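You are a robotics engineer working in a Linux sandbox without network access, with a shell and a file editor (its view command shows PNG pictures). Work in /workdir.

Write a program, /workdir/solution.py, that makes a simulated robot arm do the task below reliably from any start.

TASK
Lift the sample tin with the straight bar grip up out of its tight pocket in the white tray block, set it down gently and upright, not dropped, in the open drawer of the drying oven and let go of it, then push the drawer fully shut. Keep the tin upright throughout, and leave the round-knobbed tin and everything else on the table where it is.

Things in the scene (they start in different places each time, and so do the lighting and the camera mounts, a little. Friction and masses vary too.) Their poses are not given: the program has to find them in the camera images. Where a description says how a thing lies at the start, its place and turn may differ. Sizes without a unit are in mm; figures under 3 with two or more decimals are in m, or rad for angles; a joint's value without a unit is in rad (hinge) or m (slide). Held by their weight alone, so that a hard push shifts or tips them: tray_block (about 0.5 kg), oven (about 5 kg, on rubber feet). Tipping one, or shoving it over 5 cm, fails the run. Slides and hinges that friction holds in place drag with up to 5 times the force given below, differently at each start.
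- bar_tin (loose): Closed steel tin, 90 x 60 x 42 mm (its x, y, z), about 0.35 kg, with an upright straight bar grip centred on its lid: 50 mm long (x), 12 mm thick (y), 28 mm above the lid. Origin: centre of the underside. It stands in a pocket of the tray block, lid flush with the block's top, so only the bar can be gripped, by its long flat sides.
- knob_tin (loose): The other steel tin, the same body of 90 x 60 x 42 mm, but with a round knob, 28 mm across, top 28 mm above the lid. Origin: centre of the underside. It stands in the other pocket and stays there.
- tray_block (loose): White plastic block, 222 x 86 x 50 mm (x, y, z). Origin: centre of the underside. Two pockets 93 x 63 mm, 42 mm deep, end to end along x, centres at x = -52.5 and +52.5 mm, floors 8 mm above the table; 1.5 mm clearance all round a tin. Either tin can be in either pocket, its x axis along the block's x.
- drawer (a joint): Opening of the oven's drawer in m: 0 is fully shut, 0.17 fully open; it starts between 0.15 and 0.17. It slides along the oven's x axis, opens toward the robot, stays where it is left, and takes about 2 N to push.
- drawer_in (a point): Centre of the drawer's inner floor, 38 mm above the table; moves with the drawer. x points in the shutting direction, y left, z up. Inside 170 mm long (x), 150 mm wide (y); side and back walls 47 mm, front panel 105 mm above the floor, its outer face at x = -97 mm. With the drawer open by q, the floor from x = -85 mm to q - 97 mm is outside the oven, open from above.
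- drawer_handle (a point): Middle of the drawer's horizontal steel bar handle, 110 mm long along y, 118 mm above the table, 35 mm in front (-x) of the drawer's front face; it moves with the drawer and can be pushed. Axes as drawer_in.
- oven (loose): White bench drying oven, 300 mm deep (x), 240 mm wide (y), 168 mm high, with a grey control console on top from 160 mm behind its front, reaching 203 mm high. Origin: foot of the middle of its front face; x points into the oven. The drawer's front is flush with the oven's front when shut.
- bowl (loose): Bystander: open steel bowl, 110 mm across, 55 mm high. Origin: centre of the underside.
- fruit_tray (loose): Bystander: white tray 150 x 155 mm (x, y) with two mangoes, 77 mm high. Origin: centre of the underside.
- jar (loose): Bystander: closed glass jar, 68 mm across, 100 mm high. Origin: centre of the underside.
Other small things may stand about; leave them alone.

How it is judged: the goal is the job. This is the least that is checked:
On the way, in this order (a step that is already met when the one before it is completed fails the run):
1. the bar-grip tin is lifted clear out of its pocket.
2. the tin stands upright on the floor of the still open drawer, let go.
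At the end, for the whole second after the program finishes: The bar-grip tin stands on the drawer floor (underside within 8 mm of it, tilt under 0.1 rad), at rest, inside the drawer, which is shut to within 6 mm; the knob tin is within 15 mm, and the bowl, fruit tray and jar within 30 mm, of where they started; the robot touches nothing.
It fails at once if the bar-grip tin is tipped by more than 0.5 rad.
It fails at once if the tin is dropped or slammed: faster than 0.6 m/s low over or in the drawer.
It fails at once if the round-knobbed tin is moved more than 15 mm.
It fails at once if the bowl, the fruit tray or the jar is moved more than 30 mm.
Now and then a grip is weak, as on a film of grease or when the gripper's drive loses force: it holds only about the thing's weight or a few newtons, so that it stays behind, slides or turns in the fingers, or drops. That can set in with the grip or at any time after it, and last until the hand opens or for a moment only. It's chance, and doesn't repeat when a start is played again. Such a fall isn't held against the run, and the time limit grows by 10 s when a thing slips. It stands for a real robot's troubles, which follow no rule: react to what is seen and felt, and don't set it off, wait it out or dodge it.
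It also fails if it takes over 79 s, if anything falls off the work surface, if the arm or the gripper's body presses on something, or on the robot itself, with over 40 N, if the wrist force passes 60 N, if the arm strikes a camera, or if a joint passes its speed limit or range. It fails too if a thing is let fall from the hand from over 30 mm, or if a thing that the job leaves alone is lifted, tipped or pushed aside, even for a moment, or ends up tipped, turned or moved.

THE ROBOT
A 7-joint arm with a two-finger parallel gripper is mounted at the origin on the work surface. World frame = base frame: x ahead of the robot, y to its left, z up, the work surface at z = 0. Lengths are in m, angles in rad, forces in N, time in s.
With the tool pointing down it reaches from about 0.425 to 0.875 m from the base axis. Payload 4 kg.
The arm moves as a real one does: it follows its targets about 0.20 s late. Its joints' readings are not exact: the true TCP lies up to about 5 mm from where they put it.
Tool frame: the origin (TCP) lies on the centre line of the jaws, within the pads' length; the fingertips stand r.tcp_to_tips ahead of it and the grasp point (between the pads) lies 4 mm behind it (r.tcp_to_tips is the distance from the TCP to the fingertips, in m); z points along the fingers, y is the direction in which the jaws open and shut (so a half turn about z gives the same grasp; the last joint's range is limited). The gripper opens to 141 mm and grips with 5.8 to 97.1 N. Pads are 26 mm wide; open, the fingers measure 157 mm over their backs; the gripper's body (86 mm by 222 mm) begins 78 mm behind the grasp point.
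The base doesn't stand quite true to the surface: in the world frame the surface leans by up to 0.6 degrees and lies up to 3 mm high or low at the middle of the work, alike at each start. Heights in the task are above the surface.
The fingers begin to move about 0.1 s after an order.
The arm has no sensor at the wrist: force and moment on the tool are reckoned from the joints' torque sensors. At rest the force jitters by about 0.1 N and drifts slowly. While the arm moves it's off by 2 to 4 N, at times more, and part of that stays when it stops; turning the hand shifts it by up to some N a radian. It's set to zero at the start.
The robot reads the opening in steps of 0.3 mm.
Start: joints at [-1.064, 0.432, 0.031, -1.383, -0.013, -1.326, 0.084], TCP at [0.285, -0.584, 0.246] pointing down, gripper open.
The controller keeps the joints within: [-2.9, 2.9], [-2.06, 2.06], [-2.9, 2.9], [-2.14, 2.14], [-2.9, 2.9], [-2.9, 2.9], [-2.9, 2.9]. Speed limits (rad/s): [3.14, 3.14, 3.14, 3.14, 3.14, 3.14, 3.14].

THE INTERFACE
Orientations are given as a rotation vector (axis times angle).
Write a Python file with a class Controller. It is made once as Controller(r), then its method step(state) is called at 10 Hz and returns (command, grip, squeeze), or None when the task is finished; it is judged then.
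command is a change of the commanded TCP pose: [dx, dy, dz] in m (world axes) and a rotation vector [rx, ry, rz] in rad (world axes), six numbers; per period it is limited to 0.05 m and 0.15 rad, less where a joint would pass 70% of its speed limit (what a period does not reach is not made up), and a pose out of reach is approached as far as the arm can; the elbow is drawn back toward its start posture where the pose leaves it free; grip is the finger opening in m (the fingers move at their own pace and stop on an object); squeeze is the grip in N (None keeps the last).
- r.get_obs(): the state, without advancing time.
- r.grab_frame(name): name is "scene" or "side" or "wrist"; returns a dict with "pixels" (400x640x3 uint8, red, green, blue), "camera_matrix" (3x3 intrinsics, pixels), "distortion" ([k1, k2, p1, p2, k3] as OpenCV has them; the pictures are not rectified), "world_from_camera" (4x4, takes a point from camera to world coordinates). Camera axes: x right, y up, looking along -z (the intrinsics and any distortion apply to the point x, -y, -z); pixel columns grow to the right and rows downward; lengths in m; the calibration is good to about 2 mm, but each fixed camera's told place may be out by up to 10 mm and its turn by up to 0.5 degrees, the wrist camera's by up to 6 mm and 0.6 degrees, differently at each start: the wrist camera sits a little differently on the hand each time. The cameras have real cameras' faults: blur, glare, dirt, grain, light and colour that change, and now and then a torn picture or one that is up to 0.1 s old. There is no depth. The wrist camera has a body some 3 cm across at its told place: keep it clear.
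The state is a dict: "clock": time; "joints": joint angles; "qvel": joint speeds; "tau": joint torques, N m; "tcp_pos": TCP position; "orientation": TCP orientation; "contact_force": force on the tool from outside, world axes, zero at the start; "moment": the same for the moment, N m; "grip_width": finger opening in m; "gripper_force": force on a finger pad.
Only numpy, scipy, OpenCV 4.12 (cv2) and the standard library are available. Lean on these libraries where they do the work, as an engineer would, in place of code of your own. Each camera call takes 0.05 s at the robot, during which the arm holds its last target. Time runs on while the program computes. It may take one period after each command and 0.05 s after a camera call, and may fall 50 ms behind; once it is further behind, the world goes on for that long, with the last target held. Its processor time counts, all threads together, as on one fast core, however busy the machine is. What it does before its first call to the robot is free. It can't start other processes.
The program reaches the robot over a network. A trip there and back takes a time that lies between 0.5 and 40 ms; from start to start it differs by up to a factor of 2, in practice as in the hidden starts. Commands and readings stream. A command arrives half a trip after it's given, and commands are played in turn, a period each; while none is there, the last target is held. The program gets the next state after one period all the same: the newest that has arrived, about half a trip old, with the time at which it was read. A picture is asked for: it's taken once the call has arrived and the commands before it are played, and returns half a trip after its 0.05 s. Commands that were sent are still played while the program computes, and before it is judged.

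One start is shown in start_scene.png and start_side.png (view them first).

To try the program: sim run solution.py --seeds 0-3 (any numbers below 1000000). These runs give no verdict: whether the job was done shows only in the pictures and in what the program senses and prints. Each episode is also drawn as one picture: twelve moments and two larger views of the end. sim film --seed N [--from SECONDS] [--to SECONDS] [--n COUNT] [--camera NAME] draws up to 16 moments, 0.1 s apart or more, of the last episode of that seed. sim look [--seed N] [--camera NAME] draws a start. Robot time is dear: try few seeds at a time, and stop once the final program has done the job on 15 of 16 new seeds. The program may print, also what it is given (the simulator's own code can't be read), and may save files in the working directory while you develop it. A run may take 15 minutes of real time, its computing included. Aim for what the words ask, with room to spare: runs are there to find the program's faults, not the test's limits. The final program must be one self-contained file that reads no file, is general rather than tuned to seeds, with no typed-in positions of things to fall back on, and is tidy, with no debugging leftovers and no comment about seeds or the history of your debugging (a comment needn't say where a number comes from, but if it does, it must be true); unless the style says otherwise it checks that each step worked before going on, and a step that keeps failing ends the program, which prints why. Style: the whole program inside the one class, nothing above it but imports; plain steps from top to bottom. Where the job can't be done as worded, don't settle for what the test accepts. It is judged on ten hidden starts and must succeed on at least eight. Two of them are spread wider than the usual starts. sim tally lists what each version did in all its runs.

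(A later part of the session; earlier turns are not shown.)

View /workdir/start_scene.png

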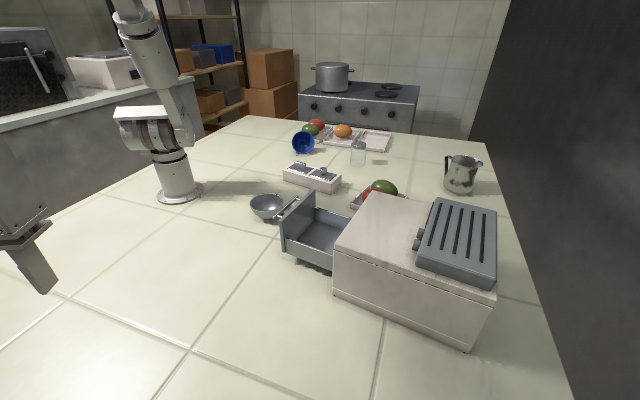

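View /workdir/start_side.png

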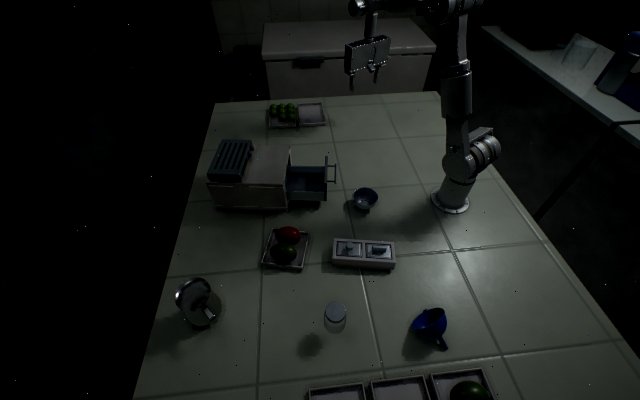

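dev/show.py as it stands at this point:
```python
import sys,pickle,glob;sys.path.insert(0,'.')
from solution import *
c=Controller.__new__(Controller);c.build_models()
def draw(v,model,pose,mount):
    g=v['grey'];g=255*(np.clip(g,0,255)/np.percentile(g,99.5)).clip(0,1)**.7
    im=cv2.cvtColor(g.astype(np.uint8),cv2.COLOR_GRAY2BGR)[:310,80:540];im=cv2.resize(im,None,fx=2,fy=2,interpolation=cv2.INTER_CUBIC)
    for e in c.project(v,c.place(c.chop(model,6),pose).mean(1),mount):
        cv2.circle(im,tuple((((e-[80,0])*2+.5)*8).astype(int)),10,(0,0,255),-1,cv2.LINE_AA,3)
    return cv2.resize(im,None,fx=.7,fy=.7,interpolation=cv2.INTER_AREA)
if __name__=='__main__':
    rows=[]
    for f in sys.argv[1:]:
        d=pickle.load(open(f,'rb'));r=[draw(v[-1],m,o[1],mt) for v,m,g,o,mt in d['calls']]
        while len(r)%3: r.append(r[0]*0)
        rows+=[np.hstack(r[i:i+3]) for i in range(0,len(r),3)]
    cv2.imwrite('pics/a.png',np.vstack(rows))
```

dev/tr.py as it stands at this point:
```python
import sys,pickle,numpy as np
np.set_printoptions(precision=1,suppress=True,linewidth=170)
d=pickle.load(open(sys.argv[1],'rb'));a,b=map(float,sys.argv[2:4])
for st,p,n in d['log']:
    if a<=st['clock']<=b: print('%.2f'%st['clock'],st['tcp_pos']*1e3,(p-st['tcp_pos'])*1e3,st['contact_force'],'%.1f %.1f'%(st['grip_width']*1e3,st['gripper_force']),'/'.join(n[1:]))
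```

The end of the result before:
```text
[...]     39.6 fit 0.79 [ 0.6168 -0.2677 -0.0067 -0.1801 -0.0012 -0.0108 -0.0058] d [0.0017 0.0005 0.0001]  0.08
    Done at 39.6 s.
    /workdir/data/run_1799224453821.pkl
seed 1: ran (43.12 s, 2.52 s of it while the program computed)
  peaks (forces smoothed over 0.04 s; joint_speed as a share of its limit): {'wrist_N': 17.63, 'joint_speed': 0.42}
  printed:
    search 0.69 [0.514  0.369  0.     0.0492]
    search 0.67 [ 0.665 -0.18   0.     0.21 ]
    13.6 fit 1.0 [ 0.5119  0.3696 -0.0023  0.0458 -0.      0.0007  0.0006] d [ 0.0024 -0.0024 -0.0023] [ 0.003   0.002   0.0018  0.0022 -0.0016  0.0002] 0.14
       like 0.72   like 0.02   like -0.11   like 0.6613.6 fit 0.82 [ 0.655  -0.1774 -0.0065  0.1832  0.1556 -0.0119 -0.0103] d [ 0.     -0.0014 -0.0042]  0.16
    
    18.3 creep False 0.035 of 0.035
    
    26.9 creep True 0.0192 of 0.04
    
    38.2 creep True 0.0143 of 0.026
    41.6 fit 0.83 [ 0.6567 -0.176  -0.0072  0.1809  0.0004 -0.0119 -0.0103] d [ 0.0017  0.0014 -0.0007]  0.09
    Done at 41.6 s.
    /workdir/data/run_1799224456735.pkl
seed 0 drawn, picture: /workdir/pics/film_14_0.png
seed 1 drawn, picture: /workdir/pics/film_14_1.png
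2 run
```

```bash
cd /workdir; python3 dev/show.py data/run_*; f=data/run_1799224456735.pkl; python3 dev/tr.py $f 16.5 28.5;python3 dev/tr.py $f 32 39
```

View /workdir/pics/a.png

View /workdir/pics/film_14_1.png

```text
16.57 [460.  368.   96.7] [-0.6 -0.8 -5. ] [1.8 5.8 1.8] 36.1 0.0 pick_up/creep/creep
16.68 [460.1 368.2  95.9] [-0.6 -1.  -6.7] [1.2 6.  2.2] 36.1 0.0 pick_up/creep/creep
16.77 [460.  368.1  94. ] [-0.5 -0.9 -7.3] [1.8 5.8 1.7] 36.1 0.0 pick_up/creep/creep
16.88 [459.9 368.1  91.8] [-0.4 -0.9 -7.6] [1.8 6.4 1.5] 36.1 0.0 pick_up/creep/creep
16.98 [459.9 368.1  89.4] [-0.4 -0.9 -7.7] [1.3 6.1 1.5] 36.1 0.0 pick_up/creep/creep
17.07 [459.9 368.1  86.9] [-0.4 -0.8 -7.7] [1.9 6.2 1.7] 36.1 0.0 pick_up/creep/creep
17.18 [459.9 368.1  84.5] [-0.4 -0.9 -7.7] [2.  7.3 2. ] 36.1 0.0 pick_up/creep/creep
17.27 [459.9 368.1  82. ] [-0.5 -0.8 -7.8] [1.8 7.1 2.1] 36.1 0.0 pick_up/creep/creep
17.38 [459.9 368.1  79.5] [-0.5 -0.8 -7.8] [2.7 6.8 0.8] 36.1 0.0 pick_up/creep/creep
17.48 [459.9 368.1  77. ] [-0.5 -0.9 -7.8] [2.8 7.  1.5] 36.1 0.0 pick_up/creep/creep
17.57 [459.9 368.1  74.5] [-0.5 -0.8 -7.8] [2.4 7.1 1.1] 36.1 0.0 pick_up/creep/creep
17.68 [459.9 368.1  72. ] [-0.5 -0.8 -7.8] [2.4 7.2 0.9] 36.1 0.0 pick_up/creep/creep
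17.77 [459.9 368.1  69.5] [-0.5 -0.9 -7.8] [2.3 8.1 1.2] 36.1 0.0 pick_up/creep/creep
17.88 [459.9 368.1  67. ] [-0.5 -0.9 -5.3] [2.9 7.9 1.7] 36.1 0.0 pick_up/creep/creep
17.98 [459.9 368.   64.5] [-0.4 -0.8 -2.8] [2.  7.7 1.2] 36.1 0.0 pick_up/creep/creep
18.07 [459.8 368.   62.8] [-0.4 -0.8 -1.1] [1.8 7.7 1.3] 36.1 0.0 pick_up/creep/creep
18.18 [459.9 368.   62.1] [-0.4 -0.8 -0.4] [2.2 6.9 1.5] 36.1 0.0 pick_up/creep/creep
18.27 [459.9 368.1  61.8] [-0.5 -0.9 -0.1] [2.3 6.7 1.7] 36.1 0.0 pick_up/set_fingers
18.38 [459.9 368.1  61.7] [-0.5 -0.8  0. ] [2.2 6.6 1.8] 36.1 0.0 pick_up/set_fingers
18.48 [459.9 368.   61.6] [-0.4 -0.8  0.1] [2.  6.5 1.8] 30.1 0.0 pick_up/set_fingers
18.57 [459.8 368.   61.6] [-0.4 -0.8  0.2] [2.1 6.6 1.6] 17.2 0.0 pick_up/set_fingers
18.68 [460.  367.9  61.5] [-0.5 -0.7  0.2] [2.1 6.6 1. ] 11.9 35.0 pick_up/set_fingers
18.77 [460.  367.9  61.6] [-0.5 -0.7  0.7] [2.3 6.5 1. ] 11.9 35.0 pick_up/move
18.88 [460.  367.9  61.5] [-0.5 -0.7  2.3] [2.4 6.3 2.5] 11.9 35.0 pick_up/move
18.98 [460.  367.9  61.5] [-0.5 -0.7  4.8] [2.5 6.1 2.3] 11.9 35.0 pick_up/move
19.07 [460.  367.9  61.5] [-0.5 -0.7  8. ] [2.6 6.  1.9] 11.9 35.0 pick_up/move
19.18 [459.8 367.8  61.6] [-0.3 -0.6 11.8] [3.3 6.6 0.6] 11.9 35.0 pick_up/move
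19.27 [458.5 366.7  62.2] [ 1.   0.5 15.4] [ 5.3  6.3 -5. ] 11.9 35.0 pick_up/move
19.38 [458.7 366.1  65.7] [ 0.7  1.1 16.3] [ 4.1  6.6 -5.5] 11.9 35.0 pick_up/move
19.48 [459.6 366.1  70.6] [-0.1  1.1 16.2] [ 3.1  5.3 -5.7] 11.9 35.0 pick_up/move
19.57 [460.4 366.3  75.7] [-0.9  0.9 15.7] [ 3.   5.8 -5.9] 11.9 35.0 pick_up/move
19.68 [460.7 366.4  80.7] [-1.3  0.8 15.2] [ 1.5  6.1 -4.9] 11.9 35.0 pick_up/move
19.77 [460.6 366.8  85.6] [-1.2  0.4 14.5] [ 2.1  5.4 -6.2] 11.9 35.0 pick_up/move
19.88 [460.2 367.5  90.4] [-0.8 -0.3 13.5] [ 2.6  5.  -6.6] 11.9 35.0 pick_up/move
19.98 [460.  367.9  94.9] [-0.6 -0.7 12.2] [ 2.4  5.5 -5.7] 11.9 35.0 pick_up/move
20.07 [459.9 368.1  99.1] [-0.4 -0.8 10.5] [ 1.8  5.6 -6.2] 11.9 35.0 pick_up/move
20.18 [459.8 368.1 102.8] [-0.4 -0.9  8.3] [ 2.4  6.5 -5.7] 11.9 35.0 pick_up/move
20.27 [459.8 368.2 106. ] [-0.4 -1.   5.7] [ 2.3  6.1 -6.2] 11.9 35.0 pick_up/move
20.38 [459.8 368.2 108.5] [-0.4 -0.9  8.4] [ 2.4  6.9 -6.8] 11.9 35.0 carry/move
20.48 [459.8 368.1 110.2] [-0.4 -0.9 19.1] [ 3.1  6.3 -7.1] 11.9 35.0 carry/move
20.57 [459.6 367.9 112.7] [-0.1 -0.7 31.3] [ 3.2  5.8 -6.8] 11.9 35.0 carry/move
20.68 [459.5 367.8 119. ] [-0.  -0.6 37.4] [ 2.9  4.9 -5.6] 11.9 35.0 carry/move
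20.77 [459.6 368.1 129.6] [-0.2 -0.9 32. ] [ 1.8  6.  -5.4] 11.9 35.0 carry/move
20.88 [459.9 368.5 141.9] [-0.1 -2.7 19.6] [ 2.3  5.6 -6.7] 11.9 35.0 carry/move
20.98 [460.2 368.6 152.1] [ 0.5 -6.7  9.5] [ 3.3  6.8 -4.2] 11.9 35.0 carry/move
21.07 [460.  368.3 157.6] [  2.2 -12.6   3.9] [ 3.2  5.6 -4.6] 11.9 35.0 carry/move
21.18 [459.3 367.3 159.8] [  5.  -20.2   1.8] [ 4.2  5.9 -6.3] 11.9 35.0 carry/move
21.27 [459.1 366.1 161.7] [  7.6 -29.6  -0.2] [ 3.2  7.4 -6.1] 11.9 35.0 carry/move
21.38 [462.4 360.7 162.9] [  7.3 -36.7  -1.3] [ 2.4  8.3 -3.3] 11.9 35.0 carry/move
21.48 [464.7 349.5 162.5] [  8.5 -39.9  -0.9] [ 1.4  8.4 -3.3] 11.9 35.0 carry/move
21.57 [467.4 338.2 162.1] [  9.6 -44.6  -0.5] [ 3.   8.7 -3.3] 11.9 35.0 carry/move
21.68 [470.5 325.6 161.8] [ 10.6 -49.5  -0.3] [ 1.7  8.  -3.5] 11.9 35.0 carry/move
21.77 [473.9 311.3 161.7] [ 11.6 -54.   -0.2] [ 4.4  8.9 -3.9] 11.9 35.0 carry/move
21.88 [477.7 295.5 161.7] [ 12.6 -58.1  -0.1] [ 2.3  8.5 -3.6] 11.9 35.0 carry/move
21.98 [481.9 278.4 161.7] [ 13.4 -61.9  -0.2] [ 0.9  7.5 -6.3] 11.9 35.0 carry/move
22.07 [486.3 259.9 161.8] [ 14.1 -65.3  -0.2] [ 3.7  8.8 -4. ] 11.9 35.0 carry/move
22.18 [491.1 240.3 161.8] [ 14.8 -68.1  -0.3] [ 1.9  9.1 -4.5] 11.9 35.0 carry/move
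22.27 [496.  219.6 161.8] [ 15.3 -70.5  -0.3] [ 3.1  7.9 -3.1] 11.9 35.0 carry/move
22.38 [501.2 198.1 161.9] [ 15.7 -72.4  -0.3] [ 2.3  8.5 -3.5] 11.9 35.0 carry/move
22.48 [506.6 175.8 162. ] [ 15.9 -73.8  -0.5] [ 3.3  8.8 -2.8] 11.9 26.9 carry/move
22.57 [512.  153.1 161.9] [ 16.2 -74.8  -0.3] [ 2.1 10.1 -3.4] 11.9 35.0 carry/move
22.68 [517.5 129.8 161.9] [ 16.3 -75.2  -0.4] [ 2.2  9.3 -4.3] 11.9 35.0 carry/move
22.77 [522.5 106.1 162.2] [ 16.8 -75.   -0.6] [ 3.7  8.5 -2.7] 11.9 35.0 carry/move
22.88 [526.3  82.1 162.5] [ 18.5 -74.   -0.9] [ 2.7  9.7 -3. ] 11.9 35.0 carry/move
22.98 [530.6  58.4 162.6] [ 19.4 -72.8  -1. ] [ 1.1  8.1 -3.9] 11.9 35.0 carry/move
23.07 [536.5  35.3 162.8] [ 17.6 -71.8  -0.9] [ 1.7  9.9 -3.4] 11.9 35.0 carry/move
23.18 [541.8  12.5 162.8] [ 16.3 -70.1  -0.7] [ 2.9  8.9 -4.3] 11.9 35.0 carry/move
23.27 [546.6 -10.  162.9] [ 15.1 -67.8  -0.6] [ 2.2  8.9 -3.2] 11.9 35.0 carry/move
23.38 [550.9 -31.9 163.1] [ 14.3 -64.9  -0.6] [ 2.4  7.7 -4.2] 11.9 35.0 carry/move
23.48 [554.9 -53.  163.4] [ 13.6 -61.3  -0.6] [ 2.4  9.7 -3. ] 11.9 35.0 carry/move
23.57 [558.5 -73.5 163.7] [ 13.  -57.   -0.7] [ 2.1  9.9 -4. ] 11.9 35.0 carry/move
23.68 [561.8 -93.4 164. ] [ 12.5 -51.7  -0.8] [ 2.9  8.5 -4.4] 11.9 35.0 carry/move
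23.77 [ 564.6 -112.4  164.4] [ 12.  -45.3  -1. ] [ 2.6  8.7 -4.2] 11.9 35.0 carry/move
23.88 [ 567.  -130.5  164.6] [ 11.6 -38.   -1.1] [ 1.8  8.5 -4.5] 11.9 35.0 carry/move
23.98 [ 569.9 -146.5  164.6] [ 10.2 -30.6  -1. ] [ 2.   8.9 -4.1] 11.9 35.0 carry/move
24.07 [ 574.1 -156.7  164.2] [  7.2 -26.8  -0.5] [ 1.7  7.7 -5.2] 11.9 35.0 carry/move
24.18 [ 577.2 -166.   163.8] [  4.9 -21.4  -0.1] [ 1.1  9.1 -2.3] 11.9 35.0 carry/move
24.27 [ 579.5 -173.5  163.5] [  2.8 -15.3   0.2] [ 1.7  9.  -3.1] 11.9 35.0 carry/move
24.38 [ 581.1 -179.6  163.4] [ 1.3 -9.1 -2.5] [ 1.6  9.6 -4. ] 11.9 35.0 set_down/move
24.48 [ 582.  -183.9  163.4] [ 0.3 -4.9 -9.7] [ 1.5  9.  -4.6] 11.9 35.0 set_down/move
24.57 [ 582.4 -185.9  162.5] [ -0.   -2.9 -18.6] [ 2.4  9.1 -4. ] 11.9 35.0 set_down/move
24.68 [ 583.8 -187.   160.4] [ -1.5  -1.8 -27.2] [ 2.   9.1 -2.5] 11.9 35.0 set_down/move
24.77 [ 586.8 -188.1  154.6] [ -4.5  -0.6 -31.2] [ 3.3  7.6 -2.1] 11.9 35.0 set_down/move
24.88 [ 584.8 -187.6  145.2] [ -2.5  -1.2 -28.9] [ 3.4  6.3 -1.7] 11.9 35.0 set_down/move
24.98 [ 582.8 -187.   134.9] [ -0.4  -1.8 -21.5] [ 2.4  7.2 -3.8] 11.9 35.0 set_down/move
25.07 [ 583.  -186.9  125.9] [ -0.7  -1.8 -13.8] [ 3.3  7.5 -3.1] 11.9 35.0 set_down/creep/creep
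25.18 [ 582.8 -186.9  119.3] [-0.5 -1.9 -8.6] [ 3.5  7.9 -1.7] 11.9 35.0 set_down/creep/creep
25.27 [ 582.9 -187.1  115.4] [-0.6 -1.7 -6.1] [ 2.9  8.6 -1.9] 11.9 35.0 set_down/creep/creep
25.38 [ 583.  -187.2  113.1] [-0.7 -1.6 -5.1] [ 2.6  8.5 -2.7] 11.9 35.0 set_down/creep/creep
25.48 [ 583.1 -187.3  111.3] [-0.7 -1.5 -4.7] [ 2.6  8.4 -2.2] 11.9 35.0 set_down/creep/creep
25.57 [ 583.  -187.4  109.7] [-0.7 -1.4 -4.5] [ 2.8  8.3 -2.4] 11.9 35.0 set_down/creep/creep
25.68 [ 583.  -187.4  108.2] [-0.7 -1.4 -4.4] [ 3.2  8.2 -2.6] 11.9 35.0 set_down/creep/creep
25.77 [ 583.  -187.3  106.8] [-0.7 -1.5 -4.3] [ 3.4  8.3 -2.3] 11.9 35.0 set_down/creep/creep
25.88 [ 583.  -187.2  105.3] [-0.7 -1.6 -4.3] [ 3.2  8.5 -2.5] 11.9 35.0 set_down/creep/creep
25.98 [ 583.1 -187.1  103.9] [-0.7 -1.7 -4.3] [ 3.6  8.  -2.8] 11.9 35.0 set_down/creep/creep
26.07 [ 583.  -187.2  102.5] [-0.7 -1.6 -4.2] [ 3.4  7.2 -2.9] 11.9 35.0 set_down/creep/creep
26.18 [ 582.9 -187.6  101.2] [-0.6 -1.1 -4.2] [ 2.6  7.9 -3.3] 11.9 35.0 set_down/creep/creep
26.27 [ 582.8 -187.8   99.8] [-0.5 -1.  -4.3] [ 3.2  7.7 -3.2] 11.9 35.0 set_down/creep/creep
26.38 [ 582.8 -187.9   98.4] [-0.5 -0.8 -4.2] [ 3.1  7.8 -3.4] 11.9 35.0 set_down/creep/creep
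26.48 [ 582.8 -188.    97. ] [-0.5 -0.8 -4.2] [ 2.9  7.3 -3.3] 11.9 35.0 set_down/creep/creep
26.57 [ 582.8 -188.    95.6] [-0.4 -0.8 -4.2] [ 2.9  6.9 -3.5] 11.9 35.0 set_down/creep/creep
26.68 [ 582.8 -188.2   94.6] [-0.5 -0.6 -4.6] [2.  7.1 1. ] 11.9 35.0 set_down/creep/creep
26.77 [ 583.5 -188.5   94.3] [-1.2 -0.2  0. ] [1.  7.2 7. ] 11.9 35.1 set_down/creep/creep
26.88 [ 583.9 -188.8   94.1] [-1.6  0.   0.2] [ 0.2  7.7 12. ] 11.9 35.1 set_down/set_fingers
26.98 [ 584.  -188.9   94.1] [-1.7  0.1  0.2] [-0.   7.8 12.5] 11.9 35.1 set_down/set_fingers
27.07 [ 584.1 -188.7   93. ] [-1.8 -0.1  1.3] [ 2.9  6.9 -0.3] 17.5 0.0 set_down/set_fingers
27.18 [ 583.4 -188.2   92.8] [-1.1 -0.6  1.5] [ 3.1  5.9 -0.4] 30.5 0.0 set_down/set_fingers
27.27 [ 583.2 -188.1   92.8] [-0.9 -0.7  1.5] [ 3.2  6.2 -0.8] 35.4 0.0 set_down/set_fingers
27.38 [ 582.8 -188.    92.7] [-0.5 -0.8  1.6] [ 3.1  6.4 -0.8] 36.1 0.0 set_down/set_fingers
27.48 [ 582.7 -188.    92.6] [-0.4 -0.8  4.4] [ 3.   6.1 -0.7] 36.1 0.0 set_down/move
27.57 [ 582.5 -187.9   92.5] [-0.2 -0.9 11.7] [ 3.   6.2 -0.9] 36.1 0.0 set_down/move
27.68 [ 582.2 -187.8   93.8] [ 0.2 -1.  21.2] [ 3.4  6.  -1.1] 36.1 0.0 set_down/move
27.77 [ 580.5 -187.4   96.6] [ 1.8 -1.4 31.4] [ 3.4  6.9 -1.5] 36.1 0.0 set_down/move
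27.88 [ 580.2 -187.3  103.4] [ 2.1 -1.4 38.8] [ 2.8  8.1 -3. ] 36.1 0.0 set_down/move
27.98 [ 581.3 -187.6  114. ] [ 1.  -1.2 42.3] [ 2.1  8.  -2.1] 36.1 0.0 set_down/move
28.07 [ 582.2 -187.8  126.6] [ 0.2 -1.  42.7] [ 3.2  6.9 -2.2] 36.1 0.0 set_down/move
28.18 [ 582.7 -187.9  140.2] [-0.3 -0.9 39.9] [ 3.   7.6 -2.8] 36.1 0.0 set_down/move
28.27 [ 582.9 -188.   153.8] [-0.6 -0.8 33.6] [ 2.9  6.3 -1.7] 36.1 0.0 set_down/move
28.38 [ 583.  -188.   166.2] [-0.7 -0.8 23.8] [ 3.2  6.1 -1.6] 36.1 0.0 set_down/move
28.48 [ 583.1 -188.   176.5] [-5.  -1.6 13.5] [ 2.8  6.5 -0.7] 36.1 0.0 push_drawer/move
32.08 [ 437.4 -215.8  104.2] [14.1  2.1  1.1] [ 0.2  7.2 -0.4] 0.3 0.0 push_drawer/move
32.17 [ 441.7 -214.9  104.6] [15.4  2.3  0.8] [ 0.2  6.9 -0.9] 0.3 0.0 push_drawer/move
32.27 [ 446.3 -213.9  104.8] [16.9  2.3  0.6] [ 0.5  6.1 -0. ] 0.3 0.0 push_drawer/move
32.38 [ 449.9 -213.   104.8] [19.9  2.6  0.7] [-5.2  7.4  3.2] 0.3 2.7 push_drawer/move
32.48 [ 451.2 -214.1  104.1] [25.5  5.   1.5] [-7.8 10.2  4.3] 0.3 3.4 push_drawer/move
32.58 [ 457.2 -212.9  104.1] [26.6  5.2  1.6] [-6.9  7.9  2.1] 0.3 3.3 push_drawer/move
32.67 [ 464.4 -211.6  104.1] [26.8  5.3  1.6] [-5.6  7.9  1.9] 0.3 3.1 push_drawer/move
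32.77 [ 470.8 -210.5  104.1] [27.9  5.5  1.7] [-7.1  8.4  1.9] 0.3 3.2 push_drawer/move
32.88 [ 477.9 -209.2  104.2] [28.5  5.7  1.7] [-6.   7.6  1.7] 0.3 3.2 push_drawer/move
32.98 [ 485.2 -207.9  104.2] [28.9  5.8  1.8] [-6.   7.7  2.2] 0.3 3.2 push_drawer/move
33.08 [ 492.6 -206.6  104.2] [29.1  5.9  1.9] [-7.1  7.5  1.1] 0.3 3.2 push_drawer/move
33.17 [ 500.2 -205.2  104.2] [29.1  5.9  1.9] [-6.2  8.   1.4] 0.3 3.2 push_drawer/move
33.27 [ 507.8 -203.9  104.2] [28.9  6.   2. ] [-6.1  7.9  1. ] 0.3 3.2 push_drawer/move
33.38 [ 515.4 -202.5  104.2] [28.5  5.9  2.1] [-5.7  6.7  0.2] 0.3 3.2 push_drawer/move
33.48 [ 522.9 -201.2  104.2] [27.9  5.9  2.1] [-6.4  7.8 -0.6] 0.3 3.2 push_drawer/move
33.58 [ 530.3 -199.9  104.3] [27.   5.8  2.2] [-6.4  7.5 -0.2] 0.3 3.2 push_drawer/move
33.67 [ 537.4 -198.6  104.3] [26.   5.7  2.2] [-5.7  7.4 -0.9] 0.3 3.1 push_drawer/move
33.77 [ 544.3 -197.4  104.3] [24.8  5.5  2.3] [-4.5  7.9 -0.8] 0.3 3.1 push_drawer/move
33.88 [ 550.9 -196.2  104.3] [23.3  5.2  2.3] [-5.8  7.7 -1.2] 0.3 3.1 push_drawer/move
33.98 [ 557.  -195.1  104.3] [21.6  5.   2.4] [-4.6  6.5 -1.3] 0.3 3.1 push_drawer/move
34.08 [ 562.7 -194.1  104.3] [19.8  4.7  2.4] [-4.6  6.8 -1.3] 0.3 3.1 push_drawer/move
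34.17 [ 567.8 -193.2  104.3] [17.7  4.3  2.4] [-5.   7.7 -1.2] 0.3 3.1 push_drawer/move
34.27 [ 572.4 -192.4  104.3] [15.4  3.9  2.5] [-5.4  6.8 -0.4] 0.3 3.0 push_drawer/move
34.38 [ 576.3 -191.7  104.3] [12.9  3.5  2.5] [-5.6  6.6 -0.5] 0.3 3.0 push_drawer/move
34.48 [ 579.5 -191.1  104.3] [10.2  3.   2.5] [-5.6  6.5 -0.5] 0.3 3.0 push_drawer/move
34.58 [ 581.9 -190.7  104.3] [8.6 2.7 2.5] [-5.5  6.9 -0.2] 0.3 3.0 push_drawer/creep/creep
34.67 [ 583.5 -190.4  104.3] [7.8 2.6 2.5] [-5.5  6.8 -0.4] 0.3 2.9 push_drawer/creep/creep
34.77 [ 584.5 -190.3  104.3] [7.6 2.6 2.5] [-5.6  6.6 -1.1] 0.3 3.0 push_drawer/creep/creep
34.88 [ 585.3 -190.1  104.3] [7.5 2.6 2.5] [-4.9  6.9 -1.1] 0.3 3.0 push_drawer/creep/creep
34.98 [ 586.1 -190.   104.3] [7.5 2.6 2.5] [-5.1  6.6 -0.7] 0.3 3.0 push_drawer/creep/creep
35.08 [ 586.9 -189.8  104.3] [7.4 2.6 2.5] [-5.3  6.9 -0.8] 0.3 3.0 push_drawer/creep/creep
35.17 [ 587.7 -189.7  104.3] [7.4 2.6 2.5] [-5.3  7.3 -0.4] 0.3 3.0 push_drawer/creep/creep
35.27 [ 588.5 -189.6  104.3] [7.4 2.6 2.5] [-5.4  7.3 -0.7] 0.3 3.0 push_drawer/creep/creep
35.38 [ 589.3 -189.4  104.3] [7.4 2.6 2.5] [-5.7  7.2 -0.8] 0.3 3.0 push_drawer/creep/creep
35.48 [ 590.  -189.3  104.3] [7.4 2.6 2.5] [-6.   7.1 -0.6] 0.3 3.0 push_drawer/creep/creep
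35.58 [ 590.8 -189.1  104.3] [7.4 2.6 2.5] [-5.9  7.  -1.1] 0.3 3.0 push_drawer/creep/creep
35.67 [ 591.6 -189.   104.3] [7.4 2.6 2.5] [-5.8  7.1 -1.1] 0.3 3.0 push_drawer/creep/creep
35.77 [ 592.3 -188.9  104.3] [7.5 2.6 2.5] [-6.   7.2 -0.7] 0.3 3.0 push_drawer/creep/creep
35.88 [ 593.1 -188.7  104.3] [7.4 2.6 2.6] [-6.1  7.5 -0.8] 0.3 3.0 push_drawer/creep/creep
35.98 [ 593.9 -188.6  104.3] [7.5 2.6 2.6] [-6.   7.3 -0.3] 0.3 3.0 push_drawer/creep/creep
36.08 [ 594.6 -188.4  104.3] [7.5 2.6 2.6] [-5.8  7.2 -0.5] 0.3 3.0 push_drawer/creep/creep
36.17 [ 595.4 -188.3  104.3] [7.4 2.6 2.6] [-6.3  7.1 -0.8] 0.3 3.0 push_drawer/creep/creep
36.27 [ 596.2 -188.2  104.3] [7.5 2.6 2.6] [-6.4  7.5 -0.6] 0.3 3.0 push_drawer/creep/creep
36.38 [ 597.  -188.   104.3] [7.5 2.6 2.6] [-6.3  7.4 -0.7] 0.3 3.0 push_drawer/creep/creep
36.48 [ 597.8 -187.9  104.3] [7.5 2.7 2.6] [-6.3  7.1 -1.1] 0.3 3.0 push_drawer/creep/creep
36.58 [ 598.5 -187.8  104.3] [7.5 2.7 2.6] [-5.7  6.9 -1.7] 0.3 3.0 push_drawer/creep/creep
36.67 [ 599.3 -187.6  104.3] [7.5 2.7 2.6] [-5.7  6.6 -1.6] 0.3 3.0 push_drawer/creep/creep
36.77 [ 600.1 -187.5  104.3] [7.5 2.7 2.6] [-5.3  6.8 -1.7] 0.3 3.0 push_drawer/creep/creep
36.88 [ 600.8 -187.4  104.3] [7.5 2.7 2.6] [-5.9  6.5 -1.5] 0.3 3.0 push_drawer/creep/creep
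36.98 [ 601.6 -187.2  104.4] [7.5 2.7 2.6] [-5.6  6.3 -1.1] 0.3 3.0 push_drawer/creep/creep
37.08 [ 602.4 -187.1  104.3] [7.5 2.7 2.6] [-5.5  6.  -0.8] 0.3 3.0 push_drawer/creep/creep
37.17 [ 603.2 -186.9  104.3] [7.5 2.7 2.7] [-5.3  6.4 -1.6] 0.3 3.0 push_drawer/creep/creep
37.27 [ 603.8 -186.8  104.3] [7.6 2.7 2.7] [-5.9  6.4 -1.4] 0.3 3.3 push_drawer/creep/creep
37.38 [ 603.9 -186.8  104.3] [8.3 2.9 2.7] [-7.3  6.7 -0.5] 0.3 3.9 push_drawer/creep/creep
37.48 [ 603.9 -186.8  104.3] [9.1 3.  2.7] [-8.5  6.7  0.7] 0.3 4.6 push_drawer/creep/creep
37.58 [ 603.9 -186.8  104.3] [9.8 3.2 2.8] [-9.8  7.2  1.6] 0.3 5.3 push_drawer/creep/creep
37.67 [ 604.  -186.8  104.3] [10.5  3.3  2.8] [-10.9   7.8   2.4] 0.3 5.8 push_drawer/creep/creep
37.77 [ 604.  -186.9  104.3] [11.3  3.5  2.8] [-12.1   8.4   3.4] 0.3 6.3 push_drawer/creep/creep
37.88 [ 604.  -186.9  104.2] [11.3  3.5  2.8] [-13.5   9.1   4.3] 0.3 6.9 push_drawer/creep/creep
37.98 [ 604.  -186.9  104.2] [11.3  3.5  2.8] [-14.6   9.9   5.3] 0.3 7.4 push_drawer/creep/creep
38.08 [ 604.  -186.9  104.2] [-0.3  1.4  2.7] [-15.2  10.2   5.8] 0.3 7.7 push_drawer/creep/creep
38.17 [ 604.  -186.9  104.2] [-2.3  1.   2.7] [-15.3  10.3   5.8] 0.3 7.7 push_drawer/move
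38.27 [ 603.9 -186.8  104.2] [-7.1  0.   2.7] [-8.8  8.1  5.4] 0.3 5.3 push_drawer/move
38.38 [ 603.8 -186.8  104.2] [-12.8  -1.1   2.6] [-3.2  5.   2.1] 0.3 2.7 push_drawer/move
38.48 [ 603.4 -186.5  104.2] [-17.3  -2.3   2.6] [ 2.5  6.  -0.7] 0.3 0.0 push_drawer/move
38.58 [ 601.1 -185.6  104.9] [-17.   -3.5   1.8] [ 4.1  6.7 -0.8] 0.3 0.0 push_drawer/move
38.67 [ 594.7 -184.1  105.6] [-10.7  -5.1   6.8] [4.6 7.5 0.3] 0.3 0.0 push_drawer/move
38.77 [ 589.5 -183.8  106.2] [-5.4 -5.4 21.4] [ 4.2  8.4 -0.2] 0.3 0.0 push_drawer/move
38.88 [ 587.1 -186.4  108.5] [-3.  -2.8 40.4] [ 3.6  7.9 -1.8] 0.3 0.0 push_drawer/move
38.98 [ 585.2 -188.2  114.5] [-1.1 -0.9 58.9] [ 3.8  7.6 -2.1] 0.3 0.0 push_drawer/move
```

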